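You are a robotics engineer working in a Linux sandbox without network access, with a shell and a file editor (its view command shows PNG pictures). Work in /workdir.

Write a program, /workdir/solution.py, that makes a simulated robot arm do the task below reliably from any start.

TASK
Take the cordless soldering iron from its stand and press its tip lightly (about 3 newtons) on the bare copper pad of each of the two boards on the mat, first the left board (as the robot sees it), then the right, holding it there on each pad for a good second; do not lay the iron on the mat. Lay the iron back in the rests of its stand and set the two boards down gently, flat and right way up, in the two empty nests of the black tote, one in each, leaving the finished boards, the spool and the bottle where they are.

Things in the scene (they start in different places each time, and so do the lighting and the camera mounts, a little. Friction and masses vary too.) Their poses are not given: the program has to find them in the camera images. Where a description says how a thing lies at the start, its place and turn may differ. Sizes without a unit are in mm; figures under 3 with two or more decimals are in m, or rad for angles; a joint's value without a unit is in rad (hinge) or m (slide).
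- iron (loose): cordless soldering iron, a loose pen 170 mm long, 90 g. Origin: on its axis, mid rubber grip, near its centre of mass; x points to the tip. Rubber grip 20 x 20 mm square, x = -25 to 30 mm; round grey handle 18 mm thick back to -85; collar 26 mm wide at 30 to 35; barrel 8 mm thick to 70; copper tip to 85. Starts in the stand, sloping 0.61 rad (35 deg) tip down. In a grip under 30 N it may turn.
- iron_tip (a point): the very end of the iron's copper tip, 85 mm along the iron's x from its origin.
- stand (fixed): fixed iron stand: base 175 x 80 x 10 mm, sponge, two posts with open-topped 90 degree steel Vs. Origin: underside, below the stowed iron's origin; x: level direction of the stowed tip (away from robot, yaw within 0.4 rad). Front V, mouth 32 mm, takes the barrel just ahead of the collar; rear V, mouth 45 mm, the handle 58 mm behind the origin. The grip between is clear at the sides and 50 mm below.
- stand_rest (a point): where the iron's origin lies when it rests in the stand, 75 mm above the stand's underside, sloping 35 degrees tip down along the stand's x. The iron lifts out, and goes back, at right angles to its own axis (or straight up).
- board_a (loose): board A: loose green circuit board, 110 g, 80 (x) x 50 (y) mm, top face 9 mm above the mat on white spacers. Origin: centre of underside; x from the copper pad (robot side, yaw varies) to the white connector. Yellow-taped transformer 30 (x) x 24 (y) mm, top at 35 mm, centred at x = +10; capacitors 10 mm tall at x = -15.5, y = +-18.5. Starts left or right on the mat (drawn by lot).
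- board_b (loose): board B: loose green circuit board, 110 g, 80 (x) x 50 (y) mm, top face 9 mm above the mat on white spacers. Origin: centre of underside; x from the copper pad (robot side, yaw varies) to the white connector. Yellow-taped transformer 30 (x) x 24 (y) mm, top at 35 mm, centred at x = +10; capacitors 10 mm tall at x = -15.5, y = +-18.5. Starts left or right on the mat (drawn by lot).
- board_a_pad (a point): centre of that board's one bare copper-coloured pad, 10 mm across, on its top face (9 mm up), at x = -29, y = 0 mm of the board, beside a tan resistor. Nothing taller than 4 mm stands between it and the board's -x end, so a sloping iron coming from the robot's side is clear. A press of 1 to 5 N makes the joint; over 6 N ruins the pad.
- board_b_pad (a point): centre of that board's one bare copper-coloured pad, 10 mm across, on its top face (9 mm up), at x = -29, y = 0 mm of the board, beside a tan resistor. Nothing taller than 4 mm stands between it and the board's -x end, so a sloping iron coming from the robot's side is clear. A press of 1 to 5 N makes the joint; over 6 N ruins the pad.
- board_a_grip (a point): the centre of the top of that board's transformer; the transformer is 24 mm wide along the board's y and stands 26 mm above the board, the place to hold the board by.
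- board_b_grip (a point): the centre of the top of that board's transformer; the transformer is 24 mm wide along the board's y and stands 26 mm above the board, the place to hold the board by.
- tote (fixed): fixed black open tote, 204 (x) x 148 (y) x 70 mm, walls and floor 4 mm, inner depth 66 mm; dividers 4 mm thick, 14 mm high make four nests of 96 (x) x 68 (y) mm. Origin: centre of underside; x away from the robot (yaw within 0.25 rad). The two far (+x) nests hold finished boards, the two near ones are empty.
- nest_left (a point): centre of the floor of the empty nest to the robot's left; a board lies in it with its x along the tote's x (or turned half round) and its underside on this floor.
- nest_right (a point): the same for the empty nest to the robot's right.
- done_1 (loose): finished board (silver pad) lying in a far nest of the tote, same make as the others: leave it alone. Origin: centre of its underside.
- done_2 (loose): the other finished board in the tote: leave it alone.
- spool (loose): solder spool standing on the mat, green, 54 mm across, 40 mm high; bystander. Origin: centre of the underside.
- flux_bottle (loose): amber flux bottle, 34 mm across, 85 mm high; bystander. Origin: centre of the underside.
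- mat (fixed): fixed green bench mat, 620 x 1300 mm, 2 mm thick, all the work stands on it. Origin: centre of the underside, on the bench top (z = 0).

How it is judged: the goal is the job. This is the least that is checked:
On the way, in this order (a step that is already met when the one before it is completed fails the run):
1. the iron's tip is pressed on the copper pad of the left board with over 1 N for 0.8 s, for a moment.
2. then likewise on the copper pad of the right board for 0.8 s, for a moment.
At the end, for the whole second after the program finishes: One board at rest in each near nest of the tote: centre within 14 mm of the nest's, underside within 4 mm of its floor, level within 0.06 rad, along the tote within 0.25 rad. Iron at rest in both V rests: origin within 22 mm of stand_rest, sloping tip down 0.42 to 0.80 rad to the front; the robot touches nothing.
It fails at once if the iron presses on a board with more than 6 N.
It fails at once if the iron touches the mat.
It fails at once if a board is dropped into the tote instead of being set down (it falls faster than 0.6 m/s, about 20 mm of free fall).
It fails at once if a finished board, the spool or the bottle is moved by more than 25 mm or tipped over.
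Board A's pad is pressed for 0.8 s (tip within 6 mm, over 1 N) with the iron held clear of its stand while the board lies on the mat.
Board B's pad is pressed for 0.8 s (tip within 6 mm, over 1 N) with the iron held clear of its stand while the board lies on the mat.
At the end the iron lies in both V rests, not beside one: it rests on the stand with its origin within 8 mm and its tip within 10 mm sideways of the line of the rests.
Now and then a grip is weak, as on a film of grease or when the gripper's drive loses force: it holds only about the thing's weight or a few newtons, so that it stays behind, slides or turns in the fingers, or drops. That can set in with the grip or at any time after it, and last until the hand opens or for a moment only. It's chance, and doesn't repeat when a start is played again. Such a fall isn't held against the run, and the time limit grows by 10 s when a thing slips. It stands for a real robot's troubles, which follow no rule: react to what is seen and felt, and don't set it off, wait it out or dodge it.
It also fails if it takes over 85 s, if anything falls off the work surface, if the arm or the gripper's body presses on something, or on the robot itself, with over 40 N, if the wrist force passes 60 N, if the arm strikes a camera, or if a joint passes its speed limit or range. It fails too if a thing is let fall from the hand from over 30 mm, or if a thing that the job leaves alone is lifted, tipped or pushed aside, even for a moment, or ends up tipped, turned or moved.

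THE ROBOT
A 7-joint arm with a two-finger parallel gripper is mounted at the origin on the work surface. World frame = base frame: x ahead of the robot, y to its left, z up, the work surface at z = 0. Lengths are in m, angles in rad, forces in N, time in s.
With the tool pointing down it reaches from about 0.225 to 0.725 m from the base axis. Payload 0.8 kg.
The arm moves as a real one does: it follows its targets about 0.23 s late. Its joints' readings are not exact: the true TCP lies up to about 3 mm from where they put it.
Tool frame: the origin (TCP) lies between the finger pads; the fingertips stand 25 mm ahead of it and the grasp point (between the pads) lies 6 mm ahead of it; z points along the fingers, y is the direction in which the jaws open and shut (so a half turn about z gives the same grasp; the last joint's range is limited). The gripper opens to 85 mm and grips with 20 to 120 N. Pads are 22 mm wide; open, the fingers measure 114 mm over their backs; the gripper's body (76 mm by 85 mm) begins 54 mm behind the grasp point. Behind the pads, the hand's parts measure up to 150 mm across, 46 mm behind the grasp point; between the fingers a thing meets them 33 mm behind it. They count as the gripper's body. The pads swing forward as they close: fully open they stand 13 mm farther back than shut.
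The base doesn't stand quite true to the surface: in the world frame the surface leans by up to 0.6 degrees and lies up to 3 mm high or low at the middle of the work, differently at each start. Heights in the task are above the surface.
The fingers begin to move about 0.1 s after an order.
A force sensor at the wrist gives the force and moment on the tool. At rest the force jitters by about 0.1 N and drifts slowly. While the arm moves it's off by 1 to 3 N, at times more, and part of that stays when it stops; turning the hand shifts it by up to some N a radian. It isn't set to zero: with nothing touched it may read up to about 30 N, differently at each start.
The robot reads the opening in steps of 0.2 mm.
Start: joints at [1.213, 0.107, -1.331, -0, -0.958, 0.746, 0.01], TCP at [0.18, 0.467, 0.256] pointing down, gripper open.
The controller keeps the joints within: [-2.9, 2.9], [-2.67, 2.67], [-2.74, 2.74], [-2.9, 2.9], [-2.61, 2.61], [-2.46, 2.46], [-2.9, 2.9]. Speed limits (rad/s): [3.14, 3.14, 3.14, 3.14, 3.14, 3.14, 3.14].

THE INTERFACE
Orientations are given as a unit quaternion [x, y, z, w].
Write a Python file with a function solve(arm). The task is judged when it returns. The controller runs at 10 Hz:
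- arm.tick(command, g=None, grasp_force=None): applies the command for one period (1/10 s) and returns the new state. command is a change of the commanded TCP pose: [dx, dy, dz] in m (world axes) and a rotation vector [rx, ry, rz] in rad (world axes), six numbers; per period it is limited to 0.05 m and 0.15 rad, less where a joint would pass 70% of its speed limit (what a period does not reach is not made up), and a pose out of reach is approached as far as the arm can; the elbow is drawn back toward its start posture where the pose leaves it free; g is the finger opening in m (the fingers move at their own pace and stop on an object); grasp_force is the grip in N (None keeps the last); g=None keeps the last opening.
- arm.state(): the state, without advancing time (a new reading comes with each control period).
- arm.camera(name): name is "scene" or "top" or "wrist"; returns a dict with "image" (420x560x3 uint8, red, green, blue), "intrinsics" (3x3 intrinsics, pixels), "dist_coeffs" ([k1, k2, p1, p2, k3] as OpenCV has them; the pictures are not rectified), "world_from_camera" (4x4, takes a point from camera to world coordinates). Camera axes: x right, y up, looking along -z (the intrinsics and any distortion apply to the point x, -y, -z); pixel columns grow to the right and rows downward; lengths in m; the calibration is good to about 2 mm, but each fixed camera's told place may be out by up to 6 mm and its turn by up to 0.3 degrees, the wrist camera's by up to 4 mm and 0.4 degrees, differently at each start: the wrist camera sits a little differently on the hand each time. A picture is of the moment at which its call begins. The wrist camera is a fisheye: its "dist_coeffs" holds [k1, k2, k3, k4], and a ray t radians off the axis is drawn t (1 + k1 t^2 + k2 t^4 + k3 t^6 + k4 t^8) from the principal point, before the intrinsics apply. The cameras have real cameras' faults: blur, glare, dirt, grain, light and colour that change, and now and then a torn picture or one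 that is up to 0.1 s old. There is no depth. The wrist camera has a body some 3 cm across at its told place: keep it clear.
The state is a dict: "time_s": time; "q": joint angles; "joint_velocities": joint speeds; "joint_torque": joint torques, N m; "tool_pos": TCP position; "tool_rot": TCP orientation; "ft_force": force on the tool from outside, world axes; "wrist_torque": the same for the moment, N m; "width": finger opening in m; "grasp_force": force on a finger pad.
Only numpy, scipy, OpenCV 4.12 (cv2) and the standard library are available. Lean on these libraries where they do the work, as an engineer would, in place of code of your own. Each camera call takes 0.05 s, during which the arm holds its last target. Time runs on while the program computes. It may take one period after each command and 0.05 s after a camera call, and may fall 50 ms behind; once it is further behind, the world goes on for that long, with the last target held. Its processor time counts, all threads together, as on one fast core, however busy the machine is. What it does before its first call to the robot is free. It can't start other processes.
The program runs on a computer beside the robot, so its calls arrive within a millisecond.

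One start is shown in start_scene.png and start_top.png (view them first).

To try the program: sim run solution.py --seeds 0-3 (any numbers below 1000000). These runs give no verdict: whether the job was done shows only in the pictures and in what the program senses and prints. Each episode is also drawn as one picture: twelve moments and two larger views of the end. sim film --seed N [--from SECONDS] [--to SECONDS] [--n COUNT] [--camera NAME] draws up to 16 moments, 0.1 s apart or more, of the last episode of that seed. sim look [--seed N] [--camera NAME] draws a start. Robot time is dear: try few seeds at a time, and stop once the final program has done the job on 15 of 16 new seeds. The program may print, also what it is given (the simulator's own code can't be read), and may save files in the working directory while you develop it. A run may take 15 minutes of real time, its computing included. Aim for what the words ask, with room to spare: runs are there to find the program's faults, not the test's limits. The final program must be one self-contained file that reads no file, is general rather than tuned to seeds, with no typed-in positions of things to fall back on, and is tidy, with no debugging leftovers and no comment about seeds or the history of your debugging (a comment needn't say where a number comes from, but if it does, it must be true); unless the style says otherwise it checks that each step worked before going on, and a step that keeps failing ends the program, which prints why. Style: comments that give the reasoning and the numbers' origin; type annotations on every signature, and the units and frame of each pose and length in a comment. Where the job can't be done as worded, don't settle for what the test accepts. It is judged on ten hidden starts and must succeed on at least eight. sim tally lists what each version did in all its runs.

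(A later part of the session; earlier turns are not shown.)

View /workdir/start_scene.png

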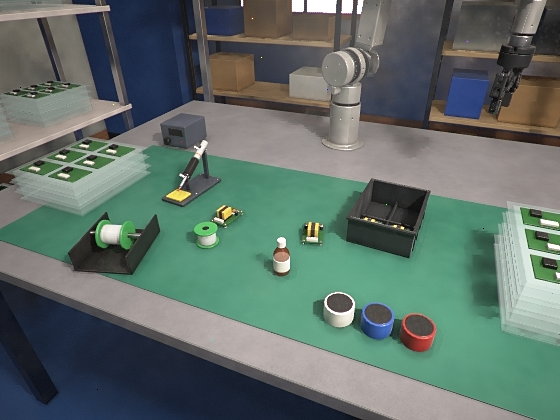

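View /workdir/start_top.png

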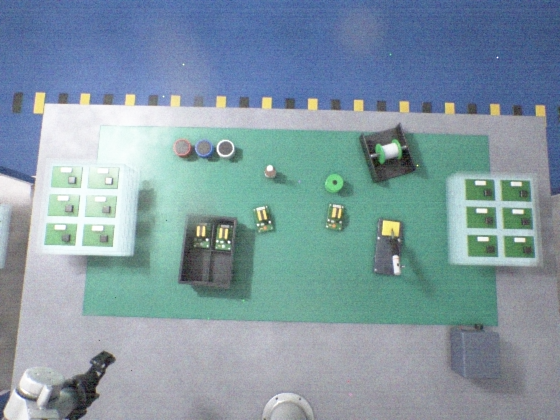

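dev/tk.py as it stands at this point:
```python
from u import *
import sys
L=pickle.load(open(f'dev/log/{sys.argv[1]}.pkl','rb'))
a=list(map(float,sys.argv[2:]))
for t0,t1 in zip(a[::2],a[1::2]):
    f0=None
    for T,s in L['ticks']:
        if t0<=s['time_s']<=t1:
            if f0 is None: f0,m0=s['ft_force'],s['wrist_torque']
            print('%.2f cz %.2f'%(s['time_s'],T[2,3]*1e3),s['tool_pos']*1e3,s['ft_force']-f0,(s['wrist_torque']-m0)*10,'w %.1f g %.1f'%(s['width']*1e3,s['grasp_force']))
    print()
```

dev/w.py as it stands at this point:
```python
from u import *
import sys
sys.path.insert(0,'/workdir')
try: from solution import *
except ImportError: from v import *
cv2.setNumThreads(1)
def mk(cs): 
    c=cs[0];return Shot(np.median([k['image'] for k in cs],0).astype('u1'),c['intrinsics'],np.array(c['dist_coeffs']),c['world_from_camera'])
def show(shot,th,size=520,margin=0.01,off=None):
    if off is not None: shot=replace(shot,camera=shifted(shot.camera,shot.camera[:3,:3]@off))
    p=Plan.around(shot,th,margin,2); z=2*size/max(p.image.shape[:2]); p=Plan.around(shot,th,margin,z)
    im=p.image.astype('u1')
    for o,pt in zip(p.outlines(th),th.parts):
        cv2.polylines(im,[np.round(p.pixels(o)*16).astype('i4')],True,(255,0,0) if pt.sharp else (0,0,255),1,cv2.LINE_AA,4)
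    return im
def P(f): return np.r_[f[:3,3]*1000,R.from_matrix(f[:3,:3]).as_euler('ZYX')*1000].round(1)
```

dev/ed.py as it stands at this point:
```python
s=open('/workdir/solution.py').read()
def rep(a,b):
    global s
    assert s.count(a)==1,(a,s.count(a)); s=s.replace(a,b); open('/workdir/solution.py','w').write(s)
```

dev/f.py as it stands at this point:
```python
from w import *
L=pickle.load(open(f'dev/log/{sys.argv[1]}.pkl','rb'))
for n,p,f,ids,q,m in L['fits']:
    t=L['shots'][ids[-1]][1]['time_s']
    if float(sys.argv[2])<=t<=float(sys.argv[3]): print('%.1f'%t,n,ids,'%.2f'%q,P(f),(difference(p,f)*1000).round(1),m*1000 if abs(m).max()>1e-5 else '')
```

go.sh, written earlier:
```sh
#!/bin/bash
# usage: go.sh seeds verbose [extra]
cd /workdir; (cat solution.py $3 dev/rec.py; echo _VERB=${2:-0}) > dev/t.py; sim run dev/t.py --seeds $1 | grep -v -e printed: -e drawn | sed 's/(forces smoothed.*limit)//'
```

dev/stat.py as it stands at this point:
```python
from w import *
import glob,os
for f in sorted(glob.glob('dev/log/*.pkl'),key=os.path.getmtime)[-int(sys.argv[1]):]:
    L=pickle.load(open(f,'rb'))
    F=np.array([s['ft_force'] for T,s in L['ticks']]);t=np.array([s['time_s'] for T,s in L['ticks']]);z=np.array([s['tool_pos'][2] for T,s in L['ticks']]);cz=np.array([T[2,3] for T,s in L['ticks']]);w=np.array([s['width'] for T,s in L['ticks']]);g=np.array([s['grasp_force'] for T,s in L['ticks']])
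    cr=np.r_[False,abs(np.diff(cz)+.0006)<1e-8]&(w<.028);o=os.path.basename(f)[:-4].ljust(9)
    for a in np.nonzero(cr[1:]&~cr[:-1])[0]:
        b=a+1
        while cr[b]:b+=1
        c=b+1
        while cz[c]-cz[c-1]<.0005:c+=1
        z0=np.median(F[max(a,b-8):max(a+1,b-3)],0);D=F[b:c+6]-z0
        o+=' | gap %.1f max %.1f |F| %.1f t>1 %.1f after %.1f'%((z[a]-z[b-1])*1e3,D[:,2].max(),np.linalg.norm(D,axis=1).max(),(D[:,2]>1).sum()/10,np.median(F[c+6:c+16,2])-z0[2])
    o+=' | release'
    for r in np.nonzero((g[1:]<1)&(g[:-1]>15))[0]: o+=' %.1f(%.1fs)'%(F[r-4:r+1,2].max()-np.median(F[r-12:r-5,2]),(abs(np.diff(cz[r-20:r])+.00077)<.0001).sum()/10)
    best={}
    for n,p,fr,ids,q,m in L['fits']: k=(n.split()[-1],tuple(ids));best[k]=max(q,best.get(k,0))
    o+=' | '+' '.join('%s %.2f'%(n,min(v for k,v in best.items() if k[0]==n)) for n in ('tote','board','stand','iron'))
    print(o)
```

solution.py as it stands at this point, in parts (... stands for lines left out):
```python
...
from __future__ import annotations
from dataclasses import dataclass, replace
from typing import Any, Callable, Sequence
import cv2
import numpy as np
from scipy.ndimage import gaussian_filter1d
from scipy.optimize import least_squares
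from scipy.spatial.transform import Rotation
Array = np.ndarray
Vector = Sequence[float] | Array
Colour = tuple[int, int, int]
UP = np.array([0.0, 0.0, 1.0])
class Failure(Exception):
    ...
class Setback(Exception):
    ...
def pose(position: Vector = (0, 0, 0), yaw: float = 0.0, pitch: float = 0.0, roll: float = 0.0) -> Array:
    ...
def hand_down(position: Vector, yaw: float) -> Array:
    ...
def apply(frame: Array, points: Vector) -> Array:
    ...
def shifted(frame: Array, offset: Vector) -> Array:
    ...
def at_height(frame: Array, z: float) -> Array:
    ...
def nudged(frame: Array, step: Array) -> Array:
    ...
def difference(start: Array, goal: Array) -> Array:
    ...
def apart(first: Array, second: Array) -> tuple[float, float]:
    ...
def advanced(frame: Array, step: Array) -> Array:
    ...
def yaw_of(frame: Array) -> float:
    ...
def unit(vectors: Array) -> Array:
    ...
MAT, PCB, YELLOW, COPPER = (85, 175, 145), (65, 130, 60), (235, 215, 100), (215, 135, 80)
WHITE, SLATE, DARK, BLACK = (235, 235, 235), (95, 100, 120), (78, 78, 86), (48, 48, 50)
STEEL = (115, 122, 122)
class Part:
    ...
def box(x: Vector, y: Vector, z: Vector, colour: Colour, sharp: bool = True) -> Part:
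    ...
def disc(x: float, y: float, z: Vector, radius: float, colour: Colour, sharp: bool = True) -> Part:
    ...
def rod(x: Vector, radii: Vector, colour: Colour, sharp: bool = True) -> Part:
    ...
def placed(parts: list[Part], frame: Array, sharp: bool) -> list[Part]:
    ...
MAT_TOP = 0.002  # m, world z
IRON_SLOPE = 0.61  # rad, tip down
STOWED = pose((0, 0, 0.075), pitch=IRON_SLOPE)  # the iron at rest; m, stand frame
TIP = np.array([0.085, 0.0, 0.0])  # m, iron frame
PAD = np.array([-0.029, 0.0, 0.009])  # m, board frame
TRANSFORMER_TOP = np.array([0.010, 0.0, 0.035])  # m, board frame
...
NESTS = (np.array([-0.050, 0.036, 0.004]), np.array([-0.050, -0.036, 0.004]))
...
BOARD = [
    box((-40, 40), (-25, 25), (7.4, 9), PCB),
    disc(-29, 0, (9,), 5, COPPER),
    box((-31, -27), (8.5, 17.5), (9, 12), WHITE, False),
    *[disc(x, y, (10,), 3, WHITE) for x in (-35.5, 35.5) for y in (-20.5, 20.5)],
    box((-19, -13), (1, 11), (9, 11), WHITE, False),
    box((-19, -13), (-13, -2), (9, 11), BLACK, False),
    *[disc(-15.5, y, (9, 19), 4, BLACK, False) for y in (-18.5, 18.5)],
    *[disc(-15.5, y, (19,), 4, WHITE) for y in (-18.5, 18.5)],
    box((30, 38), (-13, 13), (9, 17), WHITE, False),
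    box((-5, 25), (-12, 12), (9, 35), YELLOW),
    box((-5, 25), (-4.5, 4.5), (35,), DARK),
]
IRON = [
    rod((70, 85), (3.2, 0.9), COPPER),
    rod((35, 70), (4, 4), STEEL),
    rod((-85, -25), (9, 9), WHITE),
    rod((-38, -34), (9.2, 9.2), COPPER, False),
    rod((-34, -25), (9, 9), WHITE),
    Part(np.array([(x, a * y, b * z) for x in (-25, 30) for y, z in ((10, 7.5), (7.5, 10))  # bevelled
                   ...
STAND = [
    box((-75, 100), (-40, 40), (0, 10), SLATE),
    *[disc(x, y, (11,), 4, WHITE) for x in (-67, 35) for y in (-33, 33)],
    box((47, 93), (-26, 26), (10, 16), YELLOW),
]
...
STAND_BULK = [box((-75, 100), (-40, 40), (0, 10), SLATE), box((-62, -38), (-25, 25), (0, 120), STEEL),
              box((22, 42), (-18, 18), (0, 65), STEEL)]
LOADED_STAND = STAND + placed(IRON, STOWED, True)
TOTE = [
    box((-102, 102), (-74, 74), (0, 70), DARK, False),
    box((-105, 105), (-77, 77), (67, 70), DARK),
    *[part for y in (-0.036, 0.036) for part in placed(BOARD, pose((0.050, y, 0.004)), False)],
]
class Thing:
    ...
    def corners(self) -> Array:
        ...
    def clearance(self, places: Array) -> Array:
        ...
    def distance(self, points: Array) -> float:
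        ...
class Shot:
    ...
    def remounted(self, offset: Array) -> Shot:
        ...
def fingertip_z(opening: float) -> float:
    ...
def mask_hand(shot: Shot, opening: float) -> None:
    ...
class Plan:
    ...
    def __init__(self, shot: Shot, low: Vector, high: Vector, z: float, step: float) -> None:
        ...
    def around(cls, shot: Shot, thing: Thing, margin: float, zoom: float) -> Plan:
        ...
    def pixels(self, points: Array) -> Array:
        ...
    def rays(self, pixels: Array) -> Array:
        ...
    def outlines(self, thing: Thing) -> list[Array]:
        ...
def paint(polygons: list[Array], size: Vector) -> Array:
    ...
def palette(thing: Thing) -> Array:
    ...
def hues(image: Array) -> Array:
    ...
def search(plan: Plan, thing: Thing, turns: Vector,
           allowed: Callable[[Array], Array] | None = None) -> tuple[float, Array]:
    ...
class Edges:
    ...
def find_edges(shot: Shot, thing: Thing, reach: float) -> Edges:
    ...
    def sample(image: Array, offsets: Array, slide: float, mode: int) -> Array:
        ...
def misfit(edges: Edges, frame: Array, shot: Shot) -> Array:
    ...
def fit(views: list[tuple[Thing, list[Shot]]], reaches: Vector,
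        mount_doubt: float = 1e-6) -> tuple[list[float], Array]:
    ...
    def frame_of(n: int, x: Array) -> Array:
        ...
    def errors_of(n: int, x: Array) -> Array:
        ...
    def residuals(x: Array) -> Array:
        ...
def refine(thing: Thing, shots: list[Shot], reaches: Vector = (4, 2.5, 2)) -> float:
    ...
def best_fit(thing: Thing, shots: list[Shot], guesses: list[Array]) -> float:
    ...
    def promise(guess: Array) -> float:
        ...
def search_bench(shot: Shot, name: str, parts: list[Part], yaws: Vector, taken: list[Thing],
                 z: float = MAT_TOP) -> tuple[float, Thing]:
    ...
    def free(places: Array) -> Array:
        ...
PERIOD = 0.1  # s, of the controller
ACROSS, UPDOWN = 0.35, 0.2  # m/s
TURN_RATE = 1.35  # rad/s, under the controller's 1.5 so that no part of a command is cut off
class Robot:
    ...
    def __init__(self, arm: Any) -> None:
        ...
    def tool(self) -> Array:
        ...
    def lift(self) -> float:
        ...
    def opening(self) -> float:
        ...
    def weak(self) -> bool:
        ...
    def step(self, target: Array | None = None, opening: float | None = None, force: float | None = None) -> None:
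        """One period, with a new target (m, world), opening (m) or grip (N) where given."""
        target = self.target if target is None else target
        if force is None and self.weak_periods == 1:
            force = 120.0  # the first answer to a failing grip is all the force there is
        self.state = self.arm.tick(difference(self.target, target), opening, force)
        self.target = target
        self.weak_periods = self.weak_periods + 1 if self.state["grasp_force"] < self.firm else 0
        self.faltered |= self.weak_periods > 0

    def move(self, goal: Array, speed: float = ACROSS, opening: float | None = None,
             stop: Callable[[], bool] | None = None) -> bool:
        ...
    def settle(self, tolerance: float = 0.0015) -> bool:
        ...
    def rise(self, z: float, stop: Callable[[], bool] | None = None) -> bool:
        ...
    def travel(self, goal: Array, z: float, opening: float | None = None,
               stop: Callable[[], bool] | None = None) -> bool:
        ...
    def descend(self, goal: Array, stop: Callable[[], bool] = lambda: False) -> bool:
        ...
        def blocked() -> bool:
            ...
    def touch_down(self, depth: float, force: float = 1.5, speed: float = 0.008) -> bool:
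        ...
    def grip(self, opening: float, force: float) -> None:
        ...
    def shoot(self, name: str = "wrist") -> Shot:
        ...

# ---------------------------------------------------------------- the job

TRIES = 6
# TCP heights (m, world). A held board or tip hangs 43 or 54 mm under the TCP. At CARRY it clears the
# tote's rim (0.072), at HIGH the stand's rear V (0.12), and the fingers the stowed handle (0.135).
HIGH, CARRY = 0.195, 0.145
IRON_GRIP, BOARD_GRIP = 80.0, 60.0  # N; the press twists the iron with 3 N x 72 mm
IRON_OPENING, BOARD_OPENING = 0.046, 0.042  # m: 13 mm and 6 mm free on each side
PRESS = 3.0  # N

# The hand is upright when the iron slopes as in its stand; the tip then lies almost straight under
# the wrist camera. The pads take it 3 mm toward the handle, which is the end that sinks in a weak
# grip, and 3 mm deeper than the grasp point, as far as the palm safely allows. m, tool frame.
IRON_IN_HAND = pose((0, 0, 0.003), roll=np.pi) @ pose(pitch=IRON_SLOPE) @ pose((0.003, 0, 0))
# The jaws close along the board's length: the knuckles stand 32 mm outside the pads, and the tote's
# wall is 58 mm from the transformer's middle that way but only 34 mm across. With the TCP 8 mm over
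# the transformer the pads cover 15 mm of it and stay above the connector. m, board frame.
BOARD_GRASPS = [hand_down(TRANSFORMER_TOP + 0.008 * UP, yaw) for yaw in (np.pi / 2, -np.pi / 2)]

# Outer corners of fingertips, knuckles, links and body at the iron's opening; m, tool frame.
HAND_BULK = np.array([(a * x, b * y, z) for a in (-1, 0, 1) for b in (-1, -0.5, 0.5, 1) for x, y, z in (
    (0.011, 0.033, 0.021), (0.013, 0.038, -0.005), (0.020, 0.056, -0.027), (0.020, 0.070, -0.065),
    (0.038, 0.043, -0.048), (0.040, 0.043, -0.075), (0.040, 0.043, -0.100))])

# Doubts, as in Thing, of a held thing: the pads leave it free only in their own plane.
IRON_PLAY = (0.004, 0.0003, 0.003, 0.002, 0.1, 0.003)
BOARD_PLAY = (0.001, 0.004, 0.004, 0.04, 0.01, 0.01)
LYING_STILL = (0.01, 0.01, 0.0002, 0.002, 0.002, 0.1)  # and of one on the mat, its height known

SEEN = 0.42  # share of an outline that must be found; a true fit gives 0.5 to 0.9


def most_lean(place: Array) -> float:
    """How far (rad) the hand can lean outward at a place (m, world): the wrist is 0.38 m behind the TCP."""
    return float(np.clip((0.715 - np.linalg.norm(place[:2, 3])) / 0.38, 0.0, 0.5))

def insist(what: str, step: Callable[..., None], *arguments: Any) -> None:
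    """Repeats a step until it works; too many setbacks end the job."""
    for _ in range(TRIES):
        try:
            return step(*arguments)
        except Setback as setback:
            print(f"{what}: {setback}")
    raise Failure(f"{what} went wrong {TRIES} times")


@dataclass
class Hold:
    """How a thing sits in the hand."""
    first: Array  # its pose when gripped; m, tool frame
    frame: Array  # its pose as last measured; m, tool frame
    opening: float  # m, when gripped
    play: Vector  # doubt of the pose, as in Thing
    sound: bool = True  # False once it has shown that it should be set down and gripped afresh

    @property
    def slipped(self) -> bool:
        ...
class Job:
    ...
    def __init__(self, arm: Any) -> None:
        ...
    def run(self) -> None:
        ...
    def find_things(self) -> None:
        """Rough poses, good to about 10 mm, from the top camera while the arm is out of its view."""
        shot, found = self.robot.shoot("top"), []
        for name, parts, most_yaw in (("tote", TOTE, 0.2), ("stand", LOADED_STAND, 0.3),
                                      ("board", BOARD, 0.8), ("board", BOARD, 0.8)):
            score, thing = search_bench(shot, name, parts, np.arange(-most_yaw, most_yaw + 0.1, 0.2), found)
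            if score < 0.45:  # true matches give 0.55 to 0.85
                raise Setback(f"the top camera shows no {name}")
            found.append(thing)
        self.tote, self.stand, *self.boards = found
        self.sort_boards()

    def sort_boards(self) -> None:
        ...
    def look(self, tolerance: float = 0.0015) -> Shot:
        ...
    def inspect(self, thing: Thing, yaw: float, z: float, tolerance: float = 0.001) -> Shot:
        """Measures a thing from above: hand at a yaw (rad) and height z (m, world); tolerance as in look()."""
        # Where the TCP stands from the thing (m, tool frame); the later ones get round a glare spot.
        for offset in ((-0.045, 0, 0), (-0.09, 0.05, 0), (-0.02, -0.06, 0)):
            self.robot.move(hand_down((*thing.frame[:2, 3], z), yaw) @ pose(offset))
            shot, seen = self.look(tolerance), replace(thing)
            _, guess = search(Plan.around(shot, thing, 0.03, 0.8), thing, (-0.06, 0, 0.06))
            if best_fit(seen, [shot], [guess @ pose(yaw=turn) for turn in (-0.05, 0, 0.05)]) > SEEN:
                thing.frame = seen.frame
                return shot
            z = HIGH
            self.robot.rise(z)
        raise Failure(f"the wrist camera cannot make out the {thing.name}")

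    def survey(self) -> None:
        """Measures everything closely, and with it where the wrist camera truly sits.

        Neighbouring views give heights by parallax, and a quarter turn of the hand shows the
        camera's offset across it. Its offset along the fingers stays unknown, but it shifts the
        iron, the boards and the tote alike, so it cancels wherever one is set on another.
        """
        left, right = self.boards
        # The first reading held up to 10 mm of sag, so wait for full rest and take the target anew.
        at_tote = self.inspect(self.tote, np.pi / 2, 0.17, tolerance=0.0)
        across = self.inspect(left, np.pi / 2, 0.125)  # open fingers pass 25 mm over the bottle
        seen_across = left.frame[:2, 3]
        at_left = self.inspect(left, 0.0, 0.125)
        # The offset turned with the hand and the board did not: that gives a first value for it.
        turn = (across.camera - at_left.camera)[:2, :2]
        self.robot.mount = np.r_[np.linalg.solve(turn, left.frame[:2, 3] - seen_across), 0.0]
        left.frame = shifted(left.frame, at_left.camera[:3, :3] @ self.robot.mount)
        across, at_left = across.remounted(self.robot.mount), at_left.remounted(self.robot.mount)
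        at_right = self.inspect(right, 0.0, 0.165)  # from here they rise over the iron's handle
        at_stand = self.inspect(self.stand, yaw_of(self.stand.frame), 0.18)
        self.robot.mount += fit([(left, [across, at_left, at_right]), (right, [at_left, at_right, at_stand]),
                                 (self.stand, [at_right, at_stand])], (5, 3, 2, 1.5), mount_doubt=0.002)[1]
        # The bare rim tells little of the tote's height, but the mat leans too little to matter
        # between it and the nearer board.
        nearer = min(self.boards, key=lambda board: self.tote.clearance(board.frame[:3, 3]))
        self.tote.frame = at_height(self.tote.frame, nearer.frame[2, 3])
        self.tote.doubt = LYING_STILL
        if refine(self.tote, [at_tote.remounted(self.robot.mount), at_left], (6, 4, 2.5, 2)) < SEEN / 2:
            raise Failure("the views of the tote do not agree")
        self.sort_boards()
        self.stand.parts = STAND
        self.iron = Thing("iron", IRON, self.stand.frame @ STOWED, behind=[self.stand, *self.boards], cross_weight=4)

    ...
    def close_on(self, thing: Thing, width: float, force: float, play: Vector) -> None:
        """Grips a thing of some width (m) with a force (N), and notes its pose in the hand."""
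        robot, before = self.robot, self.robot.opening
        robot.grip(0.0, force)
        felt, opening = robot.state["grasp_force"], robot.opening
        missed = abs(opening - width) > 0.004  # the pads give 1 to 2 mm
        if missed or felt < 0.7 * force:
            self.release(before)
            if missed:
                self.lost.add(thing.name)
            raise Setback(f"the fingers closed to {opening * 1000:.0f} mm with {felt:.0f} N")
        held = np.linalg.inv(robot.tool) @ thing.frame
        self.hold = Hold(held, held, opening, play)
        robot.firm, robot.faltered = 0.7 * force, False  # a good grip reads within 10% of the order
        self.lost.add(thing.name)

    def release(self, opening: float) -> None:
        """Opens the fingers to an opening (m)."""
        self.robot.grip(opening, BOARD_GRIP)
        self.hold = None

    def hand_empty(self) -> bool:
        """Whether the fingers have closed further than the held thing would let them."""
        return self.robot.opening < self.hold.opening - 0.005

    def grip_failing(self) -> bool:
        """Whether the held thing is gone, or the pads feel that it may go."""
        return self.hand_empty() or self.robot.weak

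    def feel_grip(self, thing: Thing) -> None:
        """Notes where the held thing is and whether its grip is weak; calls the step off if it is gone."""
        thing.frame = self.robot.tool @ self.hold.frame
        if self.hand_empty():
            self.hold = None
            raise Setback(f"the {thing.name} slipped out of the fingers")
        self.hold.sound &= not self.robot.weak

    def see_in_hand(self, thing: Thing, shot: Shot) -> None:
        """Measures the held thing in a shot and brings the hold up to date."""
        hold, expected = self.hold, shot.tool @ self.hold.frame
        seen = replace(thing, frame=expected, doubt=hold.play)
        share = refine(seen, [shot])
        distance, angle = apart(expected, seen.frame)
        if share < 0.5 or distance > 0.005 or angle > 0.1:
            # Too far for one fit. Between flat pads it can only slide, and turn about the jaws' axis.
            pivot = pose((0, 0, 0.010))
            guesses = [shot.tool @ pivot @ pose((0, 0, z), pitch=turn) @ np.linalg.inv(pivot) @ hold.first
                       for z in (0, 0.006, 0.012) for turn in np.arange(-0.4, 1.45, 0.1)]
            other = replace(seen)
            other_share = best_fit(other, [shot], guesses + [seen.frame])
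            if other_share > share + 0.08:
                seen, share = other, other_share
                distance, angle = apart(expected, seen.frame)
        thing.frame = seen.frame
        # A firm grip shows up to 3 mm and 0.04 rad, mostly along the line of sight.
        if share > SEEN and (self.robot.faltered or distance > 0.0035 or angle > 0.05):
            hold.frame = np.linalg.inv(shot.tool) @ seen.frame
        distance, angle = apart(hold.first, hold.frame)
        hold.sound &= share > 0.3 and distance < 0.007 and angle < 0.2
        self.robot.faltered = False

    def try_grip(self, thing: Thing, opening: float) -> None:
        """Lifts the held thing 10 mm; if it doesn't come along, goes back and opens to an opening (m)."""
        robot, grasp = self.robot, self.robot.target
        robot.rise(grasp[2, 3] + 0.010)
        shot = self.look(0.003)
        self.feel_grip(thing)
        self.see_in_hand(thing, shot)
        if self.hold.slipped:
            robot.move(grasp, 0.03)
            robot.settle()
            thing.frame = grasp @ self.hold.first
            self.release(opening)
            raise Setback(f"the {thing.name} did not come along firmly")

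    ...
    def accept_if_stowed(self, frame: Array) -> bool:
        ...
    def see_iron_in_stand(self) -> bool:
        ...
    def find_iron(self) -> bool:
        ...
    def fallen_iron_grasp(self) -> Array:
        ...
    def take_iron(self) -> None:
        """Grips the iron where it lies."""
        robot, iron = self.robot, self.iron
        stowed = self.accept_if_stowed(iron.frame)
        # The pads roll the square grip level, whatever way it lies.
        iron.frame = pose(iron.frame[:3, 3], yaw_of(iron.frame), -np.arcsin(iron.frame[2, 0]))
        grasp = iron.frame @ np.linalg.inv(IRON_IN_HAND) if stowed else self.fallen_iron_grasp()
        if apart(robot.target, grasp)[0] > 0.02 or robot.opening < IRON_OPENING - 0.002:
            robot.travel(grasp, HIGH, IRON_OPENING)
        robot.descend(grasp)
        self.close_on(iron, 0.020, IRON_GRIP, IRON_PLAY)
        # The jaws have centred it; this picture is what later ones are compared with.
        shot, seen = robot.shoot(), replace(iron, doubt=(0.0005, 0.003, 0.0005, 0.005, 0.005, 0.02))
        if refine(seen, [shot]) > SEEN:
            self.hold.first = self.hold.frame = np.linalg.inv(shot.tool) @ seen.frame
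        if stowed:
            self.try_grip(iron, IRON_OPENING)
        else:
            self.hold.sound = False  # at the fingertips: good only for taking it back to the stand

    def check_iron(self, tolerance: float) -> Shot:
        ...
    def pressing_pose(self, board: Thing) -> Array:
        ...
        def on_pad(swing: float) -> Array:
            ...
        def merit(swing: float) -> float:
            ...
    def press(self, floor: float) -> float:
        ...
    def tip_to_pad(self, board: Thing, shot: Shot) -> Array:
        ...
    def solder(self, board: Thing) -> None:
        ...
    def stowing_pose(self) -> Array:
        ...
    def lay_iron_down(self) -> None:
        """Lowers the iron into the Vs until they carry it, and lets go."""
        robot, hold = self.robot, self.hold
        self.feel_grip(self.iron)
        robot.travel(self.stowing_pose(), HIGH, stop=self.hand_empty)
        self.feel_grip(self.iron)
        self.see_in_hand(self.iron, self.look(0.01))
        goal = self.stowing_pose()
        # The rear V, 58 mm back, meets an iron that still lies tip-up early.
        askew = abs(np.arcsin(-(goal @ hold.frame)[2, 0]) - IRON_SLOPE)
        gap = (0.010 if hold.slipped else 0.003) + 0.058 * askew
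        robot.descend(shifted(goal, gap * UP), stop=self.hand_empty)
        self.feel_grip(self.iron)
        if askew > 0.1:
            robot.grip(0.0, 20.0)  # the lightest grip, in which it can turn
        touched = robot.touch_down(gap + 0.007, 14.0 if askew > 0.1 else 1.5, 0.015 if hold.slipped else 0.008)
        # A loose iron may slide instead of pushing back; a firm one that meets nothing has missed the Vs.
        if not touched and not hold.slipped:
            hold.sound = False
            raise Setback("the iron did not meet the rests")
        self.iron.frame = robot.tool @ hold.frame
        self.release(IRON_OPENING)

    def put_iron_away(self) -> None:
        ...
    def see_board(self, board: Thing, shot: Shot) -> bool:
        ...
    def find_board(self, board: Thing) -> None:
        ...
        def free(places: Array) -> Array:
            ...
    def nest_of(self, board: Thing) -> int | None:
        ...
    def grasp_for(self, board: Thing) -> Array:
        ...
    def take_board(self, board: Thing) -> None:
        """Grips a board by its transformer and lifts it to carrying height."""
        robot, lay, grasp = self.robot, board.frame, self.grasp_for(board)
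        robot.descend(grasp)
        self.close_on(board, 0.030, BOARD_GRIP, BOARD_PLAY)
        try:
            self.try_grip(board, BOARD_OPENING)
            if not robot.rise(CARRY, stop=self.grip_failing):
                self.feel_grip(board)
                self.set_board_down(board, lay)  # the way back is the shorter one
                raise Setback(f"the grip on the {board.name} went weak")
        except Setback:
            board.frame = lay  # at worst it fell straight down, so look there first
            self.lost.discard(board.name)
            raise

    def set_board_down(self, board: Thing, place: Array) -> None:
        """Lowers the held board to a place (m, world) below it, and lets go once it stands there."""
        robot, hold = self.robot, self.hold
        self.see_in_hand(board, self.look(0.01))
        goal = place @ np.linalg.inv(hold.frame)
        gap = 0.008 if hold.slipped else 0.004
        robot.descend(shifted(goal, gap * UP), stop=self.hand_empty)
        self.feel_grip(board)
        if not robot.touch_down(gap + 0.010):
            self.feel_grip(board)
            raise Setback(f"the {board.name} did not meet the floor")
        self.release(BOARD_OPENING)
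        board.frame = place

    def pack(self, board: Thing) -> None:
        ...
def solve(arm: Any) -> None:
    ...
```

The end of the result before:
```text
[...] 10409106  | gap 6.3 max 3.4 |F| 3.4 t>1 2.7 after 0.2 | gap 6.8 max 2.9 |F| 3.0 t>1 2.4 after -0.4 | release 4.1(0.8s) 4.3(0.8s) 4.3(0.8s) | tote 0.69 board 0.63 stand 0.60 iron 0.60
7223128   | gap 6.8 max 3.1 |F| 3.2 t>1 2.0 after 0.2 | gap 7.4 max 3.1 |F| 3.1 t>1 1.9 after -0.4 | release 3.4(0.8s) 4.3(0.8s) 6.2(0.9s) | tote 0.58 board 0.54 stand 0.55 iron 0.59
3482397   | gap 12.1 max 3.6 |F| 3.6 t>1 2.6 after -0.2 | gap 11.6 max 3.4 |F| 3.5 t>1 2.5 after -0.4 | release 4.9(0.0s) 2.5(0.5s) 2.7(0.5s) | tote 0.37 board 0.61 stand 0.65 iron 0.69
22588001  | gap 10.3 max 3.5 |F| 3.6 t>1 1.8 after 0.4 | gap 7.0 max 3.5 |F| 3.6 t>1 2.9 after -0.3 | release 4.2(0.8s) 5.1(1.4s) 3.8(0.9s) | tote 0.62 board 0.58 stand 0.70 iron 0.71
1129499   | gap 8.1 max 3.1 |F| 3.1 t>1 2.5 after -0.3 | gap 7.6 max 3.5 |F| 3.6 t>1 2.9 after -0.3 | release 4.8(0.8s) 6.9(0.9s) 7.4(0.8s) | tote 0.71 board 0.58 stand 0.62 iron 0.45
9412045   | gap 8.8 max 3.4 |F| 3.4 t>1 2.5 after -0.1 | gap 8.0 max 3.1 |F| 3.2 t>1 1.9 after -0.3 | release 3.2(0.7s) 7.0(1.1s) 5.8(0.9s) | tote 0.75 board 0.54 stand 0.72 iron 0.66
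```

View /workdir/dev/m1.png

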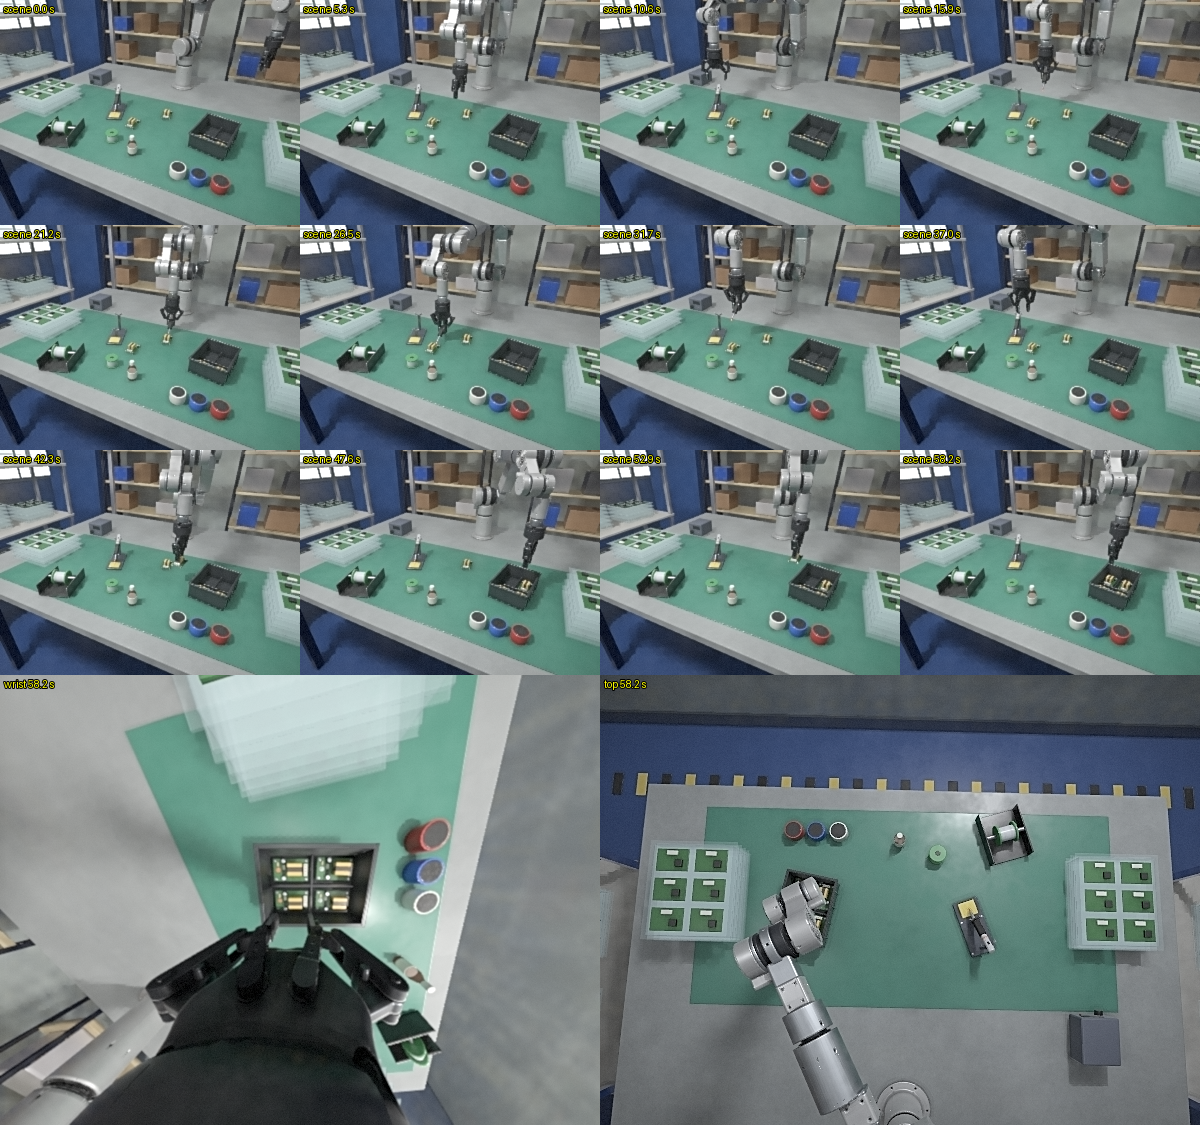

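```bash
cd /workdir; python3 dev/tk.py 3908212 58.8 60.0 | awk '{print $1,$(NF-2),$NF}' | tr '\n' ';'; python3 dev/tk.py 10652692 65.1 66.6 | awk '{print $1,$(NF-2),$NF}'| tr '\n' ';'; echo; cat > dev/a.py <<'E'
from w import *
import glob,os
I=[];fs=sorted(glob.glob('dev/log/*.pkl'),key=os.path.getmtime)[-20:]
for f in fs:
    L=pickle.load(open(f,'rb'));s=Shot(**L['shots'][0][0]);T=[];o=''
    for n,p,m in (("tote", TOTE, 0.2), ("stand", LOADED_STAND, 0.3),("board", BOARD, 0.8), ("board", BOARD, 0.8),("x", BOARD, 0.8)):
        sc,th=search_bench(s,n,p,np.arange(-m,m+.1,.2),T);T.append(th);o+=' %s %.2f'%(n,sc)
    ft=[x for x in L['fits'] if x[0]=='tote'];a=max(ft[-4:-1],key=lambda x:x[4]);b=ft[-1]
    s1=Shot(**L['shots'][a[3][0]][0]);sl=Shot(**L['shots'][-1][0])
    mount=(np.linalg.inv(np.linalg.inv(s1.tool)@s1.camera)@np.linalg.inv(sl.tool)@sl.camera)[:3,3]
    fr=shifted(a[2],s1.camera[:3,:3]@mount);sight=apply(fr,(0,0,.07))-s1.remounted(mount).camera[:3,3];fr=shifted(fr,sight*(b[2][2,3]-fr[2,3])/sight[2])
    print(o,'share %.2f'%a[4],'dz %.1f'%((b[2][2,3]-a[2][2,3])*1e3),'alt-used',(difference(b[2],fr)*1e3)[[0,1,5]].round(1),'mount',mount*1e3)
    if f in fs[-8:]:
        th=Thing('t',[box((-98,98),(-2,2),(18,),DARK),box((-2,2),(-70,70),(18,),DARK),box((-98,98),(-70,70),(4,),DARK,False)],fr)
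        I.append(show(replace(sl,image=(255*(sl.image/255.)**.6).astype('u1')),th,420,0.005))
save([I[:4],I[4:]])
E
python3 dev/a.py
```

View /workdir/dev/m.png

```text
58.80 28.4 63.7;58.90 28.4 63.7;59.00 29.8 9.9;59.10 29.8 5.6;59.20 29.8 4.7;59.30 29.8 4.3;59.78 29.8 5.5;59.88 29.8 5.5;59.98 29.8 5.6;65.10 28.4 63.8;65.20 28.4 63.9;65.30 29.6 16.4;65.40 29.8 14.0;65.50 29.8 13.7;65.60 29.8 13.7;65.70 29.8 13.7;65.80 29.8 13.7;66.05 29.8 13.7;66.15 29.8 13.7;66.25 29.8 13.7;66.35 29.8 13.7;66.45 29.8 13.7;66.55 29.8 13.7;
 tote 0.61 stand 0.88 board 0.80 board 0.77 x 0.46 share 0.87 dz -2.6 alt-used [-1.1 -1.5 -0.7] mount [-3.23 -3.18  0.6 ]
 tote 0.73 stand 0.88 board 0.78 board 0.76 x 0.19 share 0.84 dz 6.8 alt-used [-2.1  3.3 -0.6] mount [-3.06  0.15 -0.5 ]
 tote 0.68 stand 0.79 board 0.81 board 0.81 x 0.22 share 0.91 dz -1.7 alt-used [ 0.8 -0.2  0.5] mount [ 0.49  2.02 -0.01]
 tote 0.76 stand 0.68 board 0.78 board 0.78 x 0.47 share 0.95 dz -2.5 alt-used [ 1.  -0.6  3.1] mount [-3.99  3.05  1.08]
 tote 0.60 stand 0.86 board 0.76 board 0.66 x 0.31 share 0.83 dz -1.2 alt-used [ 0.2 -0.   1.1] mount [-3.64 -0.43 -0.34]
 tote 0.68 stand 0.77 board 0.80 board 0.78 x 0.47 share 0.95 dz -2.4 alt-used [ 1.4 -0.8 -0.7] mount [ 1.54 -0.49  0.4 ]
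 tote 0.71 stand 0.82 board 0.79 board 0.80 x 0.27 share 0.90 dz -2.4 alt-used [ 0.4 -0.4  0.4] mount [-1.8   2.44 -0.32]
 tote 0.56 stand 0.86 board 0.77 board 0.75 x 0.44 share 0.94 dz -2.8 alt-used [ 0.3 -1.   0.4] mount [-4.21 -0.34 -0.21]
 tote 0.69 stand 0.79 board 0.79 board 0.77 x 0.31 share 0.90 dz -1.3 alt-used [ 0.1 -0.  -1.3] mount [-2.86  1.42 -0.14]
 tote 0.69 stand 0.77 board 0.78 board 0.76 x 0.45 share 0.91 dz -0.8 alt-used [ 0.1 -0.1  0.3] mount [-1.68 -1.2  -0.31]
 tote 0.70 stand 0.85 board 0.80 board 0.77 x 0.21 share 0.93 dz 0.0 alt-used [ 0.2  0.  -0. ] mount [-1.98  0.14 -0.24]
 tote 0.63 stand 0.86 board 0.79 board 0.80 x 0.42 share 0.90 dz -1.9 alt-used [ 1.1 -0.8  0.7] mount [-1.91 -2.95 -0.27]
 tote 0.76 stand 0.84 board 0.80 board 0.81 x 0.14 share 0.83 dz 6.6 alt-used [ 3.4  2.5 -5.9] mount [-2.79  2.23 -0.08]
 tote 0.79 stand 0.74 board 0.77 board 0.77 x 0.27 share 0.95 dz -3.7 alt-used [-0.4 -1.1 -0.6] mount [-0.27  0.36 -0.22]
 tote 0.64 stand 0.87 board 0.83 board 0.81 x 0.44 share 0.88 dz -1.8 alt-used [ 0.1 -0.4  1. ] mount [-2.68 -1.15 -0.37]
 tote 0.62 stand 0.86 board 0.80 board 0.81 x 0.21 share 0.93 dz -1.2 alt-used [ 0.2 -0.1 -1.3] mount [-2.71  0.96  0.29]
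 tote 0.55 stand 0.87 board 0.78 board 0.78 x 0.27 share 0.92 dz -1.9 alt-used [-0.1 -1.   1.1] mount [ 1.02 -3.34  0.3 ]
 tote 0.74 stand 0.85 board 0.80 board 0.77 x 0.29 share 0.86 dz 0.5 alt-used [ 0.4 -0.   1. ] mount [-2.82  0.87 -0.58]
 tote 0.69 stand 0.75 board 0.79 board 0.79 x 0.50 share 0.88 dz -2.4 alt-used [-0.4 -0.4  0.9] mount [ 0.74  1.44 -0.19]
 tote 0.76 stand 0.88 board 0.82 board 0.78 x 0.28 share 0.94 dz -1.1 alt-used [-0.2 -0.1 -0.5] mount [-1.42  2.69  0.41]
awk: cmd. line:1: (FILENAME=- FNR=10) fatal: attempt to access field -2
awk: cmd. line:1: (FILENAME=- FNR=15) fatal: attempt to access field -2
```

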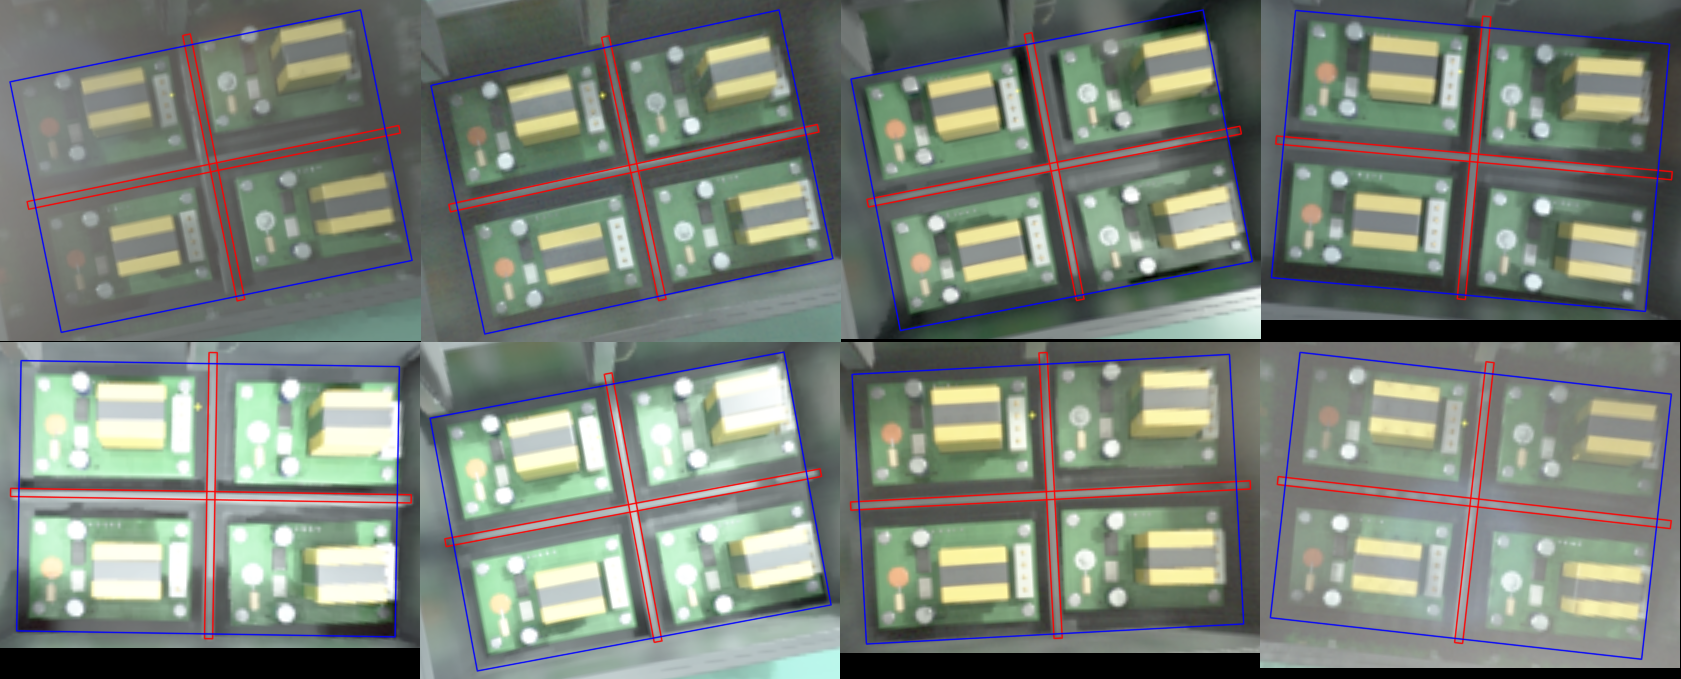

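```bash
cd /workdir; PYTHONPATH=dev python3 - <<'E'
from ed import rep
rep('''        if force is None and self.weak_periods == 1:
            force = 120.0  # the first answer to a failing grip is all the force there is
''','')
rep('''        if refine(self.tote, [at_tote.remounted(self.robot.mount), at_left], (6, 4, 2.5, 2)) < SEEN / 2:
            raise Failure("the views of the tote do not agree")''','''        if refine(self.tote, [at_tote.remounted(self.robot.mount)], (8, 6, 4, 3)) < SEEN / 2:
            raise Failure("the tote's rim does not fit the height of the mat")''')
rep("if score < 0.45:  # true matches give 0.55 to 0.85","if score < 0.35:  # true matches give 0.55 to 0.9, and the wrist camera checks them anyway")
rep("    play: Vector  # doubt of the pose, as in Thing\n","")
rep("    width: float  # its least width between the pads, m\n","")
rep('''    """How a thing sits in the hand."""
''','''    """How a thing sits in the hand."""
    grip: Grip
''')
rep('''IRON_GRIP, BOARD_GRIP = 80.0, 60.0  # N; the press twists the iron with 3 N x 72 mm
IRON_OPENING, BOARD_OPENING = 0.046, 0.042  # m: 13 mm and 6 mm free on each side
PRESS = 3.0  # N
''','''PRESS = 3.0  # N


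@dataclass(frozen=True)
class Grip:
    """How one kind of thing is gripped, and how it can move between the pads."""
    widths: tuple[float, float]  # m, least and most between the pads
    opening: float  # m, for taking it and letting it go
    force: float  # N
    play: Vector  # doubt, as in Thing, when held: the pads leave it free only in their own plane
    turns: Vector  # rad about the jaws' axis at which to look for it after a slip


# The square grip measures 28 mm over its edges if it has rolled, and the press twists it with
# 3 N x 72 mm. Turning tip down the handle soon meets the palm; tip up it can go far.
IRON_GRIP = Grip((0.020, 0.028), 0.046, 80.0, (0.004, 0.0003, 0.003, 0.002, 0.1, 0.003), np.arange(-0.4, 1.45, 0.1))
# A board hangs under the pads, so it stays nearly level. 6 mm free on each side still fits the tote.
BOARD_GRIP = Grip((0.030, 0.031), 0.042, 60.0, (0.001, 0.004, 0.004, 0.04, 0.01, 0.01), np.arange(-0.3, 0.35, 0.1))
''')
rep('''# Doubts, as in Thing, of a held thing: the pads leave it free only in their own plane.
IRON_PLAY = (0.004, 0.0003, 0.003, 0.002, 0.1, 0.003)
BOARD_PLAY = (0.001, 0.004, 0.004, 0.04, 0.01, 0.01)
LYING_STILL = (0.01, 0.01, 0.0002, 0.002, 0.002, 0.1)  # and of one on the mat, its height known

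''','''LYING_STILL = (0.01, 0.01, 0.0002, 0.002, 0.002, 0.1)  # doubt, as in Thing, once the height is known
''')
rep('''widths: Vector, force: float, play: Vector) -> None:
        """Grips a thing, of a least and most width (m), with a force (N); play is as in Hold."""
        robot, before = self.robot, self.robot.opening
        robot.grip(0.0, force)''','''grip: Grip) -> None:
        """Closes the fingers on a thing, feels that they have it, and notes its pose in the hand."""
        robot, firm = self.robot, 0.7 * grip.force  # a good grip reads within 10% of the order
        robot.grip(0.0, grip.force)''')
rep("not widths[0] - 0.004 < opening < widths[1]","not grip.widths[0] - 0.004 < opening < grip.widths[1]")
rep('''felt < 0.7 * force:
            self.release(before)''','''felt < firm:
            robot.grip(grip.opening, grip.force)''')
rep("Hold(held, held, widths[0], play)","Hold(grip, held, held)")
rep("0.7 * force, False  # a good grip reads within 10% of the order","firm, False")
rep('''    def release(self, opening: float) -> None:
        """Opens the fingers to an opening (m)."""
        self.robot.grip(opening, BOARD_GRIP)''','''    def release(self) -> None:
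        """Lets go of the held thing."""
        self.robot.grip(self.hold.grip.opening, self.hold.grip.force)''')
rep("self.hold.width - 0.007","self.hold.grip.widths[0] - 0.007")
rep("doubt=hold.play","doubt=hold.grip.play")
rep("for turn in np.arange(-0.4, 1.45, 0.1)]","for turn in hold.grip.turns]")
rep('''        thing.frame = seen.frame
        # A firm''','''        thing.frame = seen.frame if share > SEEN else expected
        # A firm''')
rep('''        hold.sound &= share > 0.3 and distance < 0.007 and angle < 0.2
''','''        # Where glare hides the thing, what the pads felt decides.
        hold.sound &= (share > SEEN or not self.robot.faltered) and distance < 0.007 and angle < 0.2
''')
rep('''thing: Thing, opening: float) -> None:
        """Lifts the held thing 10 mm; if it doesn't come along, goes back and opens to an opening (m)."""''','''thing: Thing) -> None:
        """Lifts the held thing 10 mm; if it doesn't come along firmly, goes back and lets go."""''')
rep("            self.release(opening)","            self.release()")
rep("self.close_on(iron, (0.020, 0.028), IRON_GRIP, IRON_PLAY)  # over flats, or over edges if it has rolled","self.close_on(iron, IRON_GRIP)")
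rep("self.try_grip(iron, IRON_OPENING)","self.try_grip(iron)")
rep("self.try_grip(board, BOARD_OPENING)","self.try_grip(board)")
rep("self.release(IRON_OPENING)","self.release()")
rep("self.release(BOARD_OPENING)","self.release()")
rep("self.close_on(board, (0.030, 0.031), BOARD_GRIP, BOARD_PLAY)","self.close_on(board, BOARD_GRIP)")
rep('''            board.frame = lay  # at worst it fell straight down, so look there first
            self.lost.discard(board.name)
''','''            if self.hold is None:  # it was put back or fell straight down, so look there first
                board.frame = lay
                self.lost.discard(board.name)
''')
E
sed -i 's/IRON_OPENING/IRON_GRIP.opening/g; s/BOARD_OPENING/BOARD_GRIP.opening/g' solution.py
cat > dev/inj2.py <<'E'

# dev only: hold loosely from N ticks after the k-th grip until the hand opens; optionally hide it from the force reading
_s1=solve
def solve(arm):
    key=int(abs(arm.state()['ft_force'][0])*1e6)
    K,N,W,hide=_PLAN[key]
    class A:
        n=0;k=0
        def state(s): return arm.state()
        def camera(s,n): return arm.camera(n)
        def tick(s,c,g=None,f=None):
            if g==0.0 and getattr(s,'g',1)!=0.0: s.k+=1;s.n=0
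            if g is not None: s.g=g
            s.n+=1
            on=s.k==K and s.g==0.0 and s.n>=N
            if on:
                g=W
                if s.n==N: print('INJECT')
            st=dict(arm.tick(c,g,f))
            if on and s.n==N+6: print('true force',st['grasp_force'],st['width'])
            if on and hide: st['grasp_force']=78.
            return st
    _s1(A())
_PLAN={21789428:(1,24,.0199,0),9223959:(1,40,.0199,1),6878661:(2,19,.0297,0)}
E
dev/go.sh 17-19 0 dev/inj2.py
```

```text
seed 17: ran (64.52 s, 0.87 s of it while the program computed)
  peaks : {'wrist_N': 5.15, 'joint_speed': 0.48}
    [0.0] key 21789428
    [15.3] INJECT
    [15.7] soldering the left board: the iron is loose in the fingers
    [15.9] true force 4.987842366099358 0.019968
    [30.8] left board: held 3.1 N, 0.4 mm from the pad's centre
    [38.2] right board: held 3.0 N, 0.2 mm from the pad's centre
    [43.8] iron: back in its rests
    [53.9] right board: in its nest, 1.7 mm from the centre
    [63.1] left board: in its nest, 2.1 mm from the centre
    [63.1] Done.
    [63.1] 13.0:w18.8/g79 15.5:w20.0/g5 20.0:w33.2/g0 21.0:w18.8/g79 42.4:w32.1/g0 47.3:w29.0/g37 47.4:w28.4/g63 52.9:w41.1/g0 57.2:w29.0/g35 57.3:w28.2/g63 62.1:w41.1/g0
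seed 18: ran (74.73 s, 0.88 s of it while the program computed)
  peaks : {'wrist_N': 6.25, 'joint_speed': 0.51}
    [0.0] key 9223959
    [17.0] INJECT
    [17.6] true force 4.945343434810638 0.019968
    [23.3] soldering the left board: the force on the tip would not hold
    [40.0] left board: held 2.9 N, 0.3 mm from the pad's centre
    [47.4] right board: held 2.9 N, 0.2 mm from the pad's centre
    [53.2] iron: back in its rests
    [63.8] right board: in its nest, 2.5 mm from the centre
    [73.3] left board: in its nest, 2.0 mm from the centre
    [73.3] Done.
    [73.3] 12.9:w18.8/g79 17.2:w20.0/g78 28.7:w20.0/g5 28.8:w33.2/g0 30.0:w18.8/g79 51.8:w32.1/g0 57.1:w29.0/g38 57.2:w28.4/g63 62.7:w41.1/g0 66.9:w29.0/g38 67.0:w28.4/g63 72.2:w41.1/g0
seed 19: ran (63.95 s, 0.7 s of it while the program computed)
  peaks : {'wrist_N': 4.01, 'joint_speed': 0.44}
    [0.0] key 6878661
    [23.4] left board: held 3.2 N, 0.1 mm from the pad's centre
    [31.1] right board: held 3.1 N, 0.7 mm from the pad's centre
    [36.6] iron: back in its rests
    [42.2] INJECT
    [42.9] true force 11.441693902015686 0.02976
    [48.1] right board: in its nest, 0.8 mm from the centre
    [53.4] packing the left board: the left board did not come along firmly
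    [62.5] left board: in its nest, 1.8 mm from the centre
    [62.5] Done.
    [62.5] 13.3:w18.8/g78 35.2:w32.1/g0 40.5:w29.0/g40 40.6:w28.6/g64 42.5:w29.8/g11 47.0:w41.5/g0 51.6:w29.0/g39 51.7:w28.6/g64 51.9:w29.4/g27 53.4:w41.5/g0 56.2:w29.0/g39 56.3:w28.6/g64 61.4:w41.1/g0
3 run
```

```bash
cd /workdir; cat > dev/inj3.py <<'E'

# dev only: first grip the iron turned 0.6 rad, then let the program believe it is held normally
_take=Job.take_iron;_N=IRON_IN_HAND;_c=[0]
def _t(self):
    global IRON_IN_HAND
    _c[0]+=1
    if _c[0]>1: return _take(self)
    IRON_IN_HAND=pose((0,0,.008),roll=np.pi)
    _take(self);IRON_IN_HAND=_N
    self.robot.travel(hand_down(self.robot.target[:3,3],yaw_of(self.robot.target)),HIGH)
    self.hold.first=self.hold.frame=_N;print('INJECT')
Job.take_iron=_t
def most_lean(p): return 0.1
E
dev/go.sh 0 0 dev/inj3.py; K=$(ls -t dev/log | head -1 | sed s/.pkl//); python3 dev/f.py $K 16 34
```

```text
seed 0: ran (17.66 s, 2.71 s of it while the program computed)
  peaks : {'wrist_N': 1.75, 'joint_speed': 0.44}
    [0.0] key 8480868
    [14.3] Traceback (most recent call last):
      File "/workdir/dev/t.py", line 1273, in solve
        try: _solve(arm)
             ~~~~~~^^^^^
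      File "/workdir/dev/t.py", line 1229, in solve
        Job(arm).run()
        ~~~~~~~~~~~~^^
      File "/workdir/dev/t.py", line 732, in run
        insist(f"soldering the {board.name}", self.solder, board)
        ~~~~~~^^^^^^^^^^^^^^^^^^^^^^^^^^^^^^^^^^^^^^^^^^^^^^^^^^^
      File "/workdir/dev/t.py", line 693, in insist
        return step(*arguments)
      File "/workdir/dev/t.py", line 1046, in solder
        self.take_iron()
        ~~~~~~~~~~~~~~^^
      File "/workdir/dev/t.py", line 1242, in _t
        _take(self);IRON_IN_HAND=_N
        ~~~~~^^^^^^
      File "/workdir/dev/t.py", line 969, in take_iron
        self.try_grip(iron)
        ~~~~~~~~~~~~~^^^^^^
      File "/workdir/dev/t.py", line 880, in try_grip
        self.see_in_hand(thing, shot)
        ~~~~~~~~~~~~~~~~^^^^^^^^^^^^^
      File "/workdir/dev/t.py", line 861, in see_in_hand
        other_share = best_fit(other, [shot], guesses + [seen.frame])
      File "/workdir/dev/t.py", line 469, in best_fit
        trials = [replace(thing, frame=guess) for guess in sorted(guesses, key=promise)[-5:]]
                                                           ~~~~~~^^^^^^^^^^^^^^^^^^^^^^
      File "/workdir/dev/t.py", line 465, in promise
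        edges = [find_edges(shot, replace(thing, frame=guess), 4) for shot in shots]
                 ~~~~~~~~~~^^^^^^^^^^^^^^^^^^^^^^^^^^^^^^^^^^^^^^
      File "/workdir/dev/t.py", line 365, in find_edges
        plan = Plan.around(shot, thing, 0.015, zoom)
      File "/workdir/dev/t.py", line 286, in around
        return cls(shot, flat.min(axis=0) - margin, flat.max(axis=0) + margin, centre[2], step)
      File "/workdir/dev/t.py", line 274, in __init__
        maps = lens.initUndistortRectifyMap(shot.intrinsics, shot.distortion, from_ray, np.eye(3),
                                            size, cv2.CV_32FC1)
    cv2.error: OpenCV(4.12.0) /io/opencv/modules/core/src/alloc.cpp:73: error: (-4:Insufficient memory) Failed to allocate 74996106120 bytes in function 'OutOfMemoryError'
    
    
    [14.3] 13.4:w18.6/g79 13.9:w20.0/g5
1 run
```

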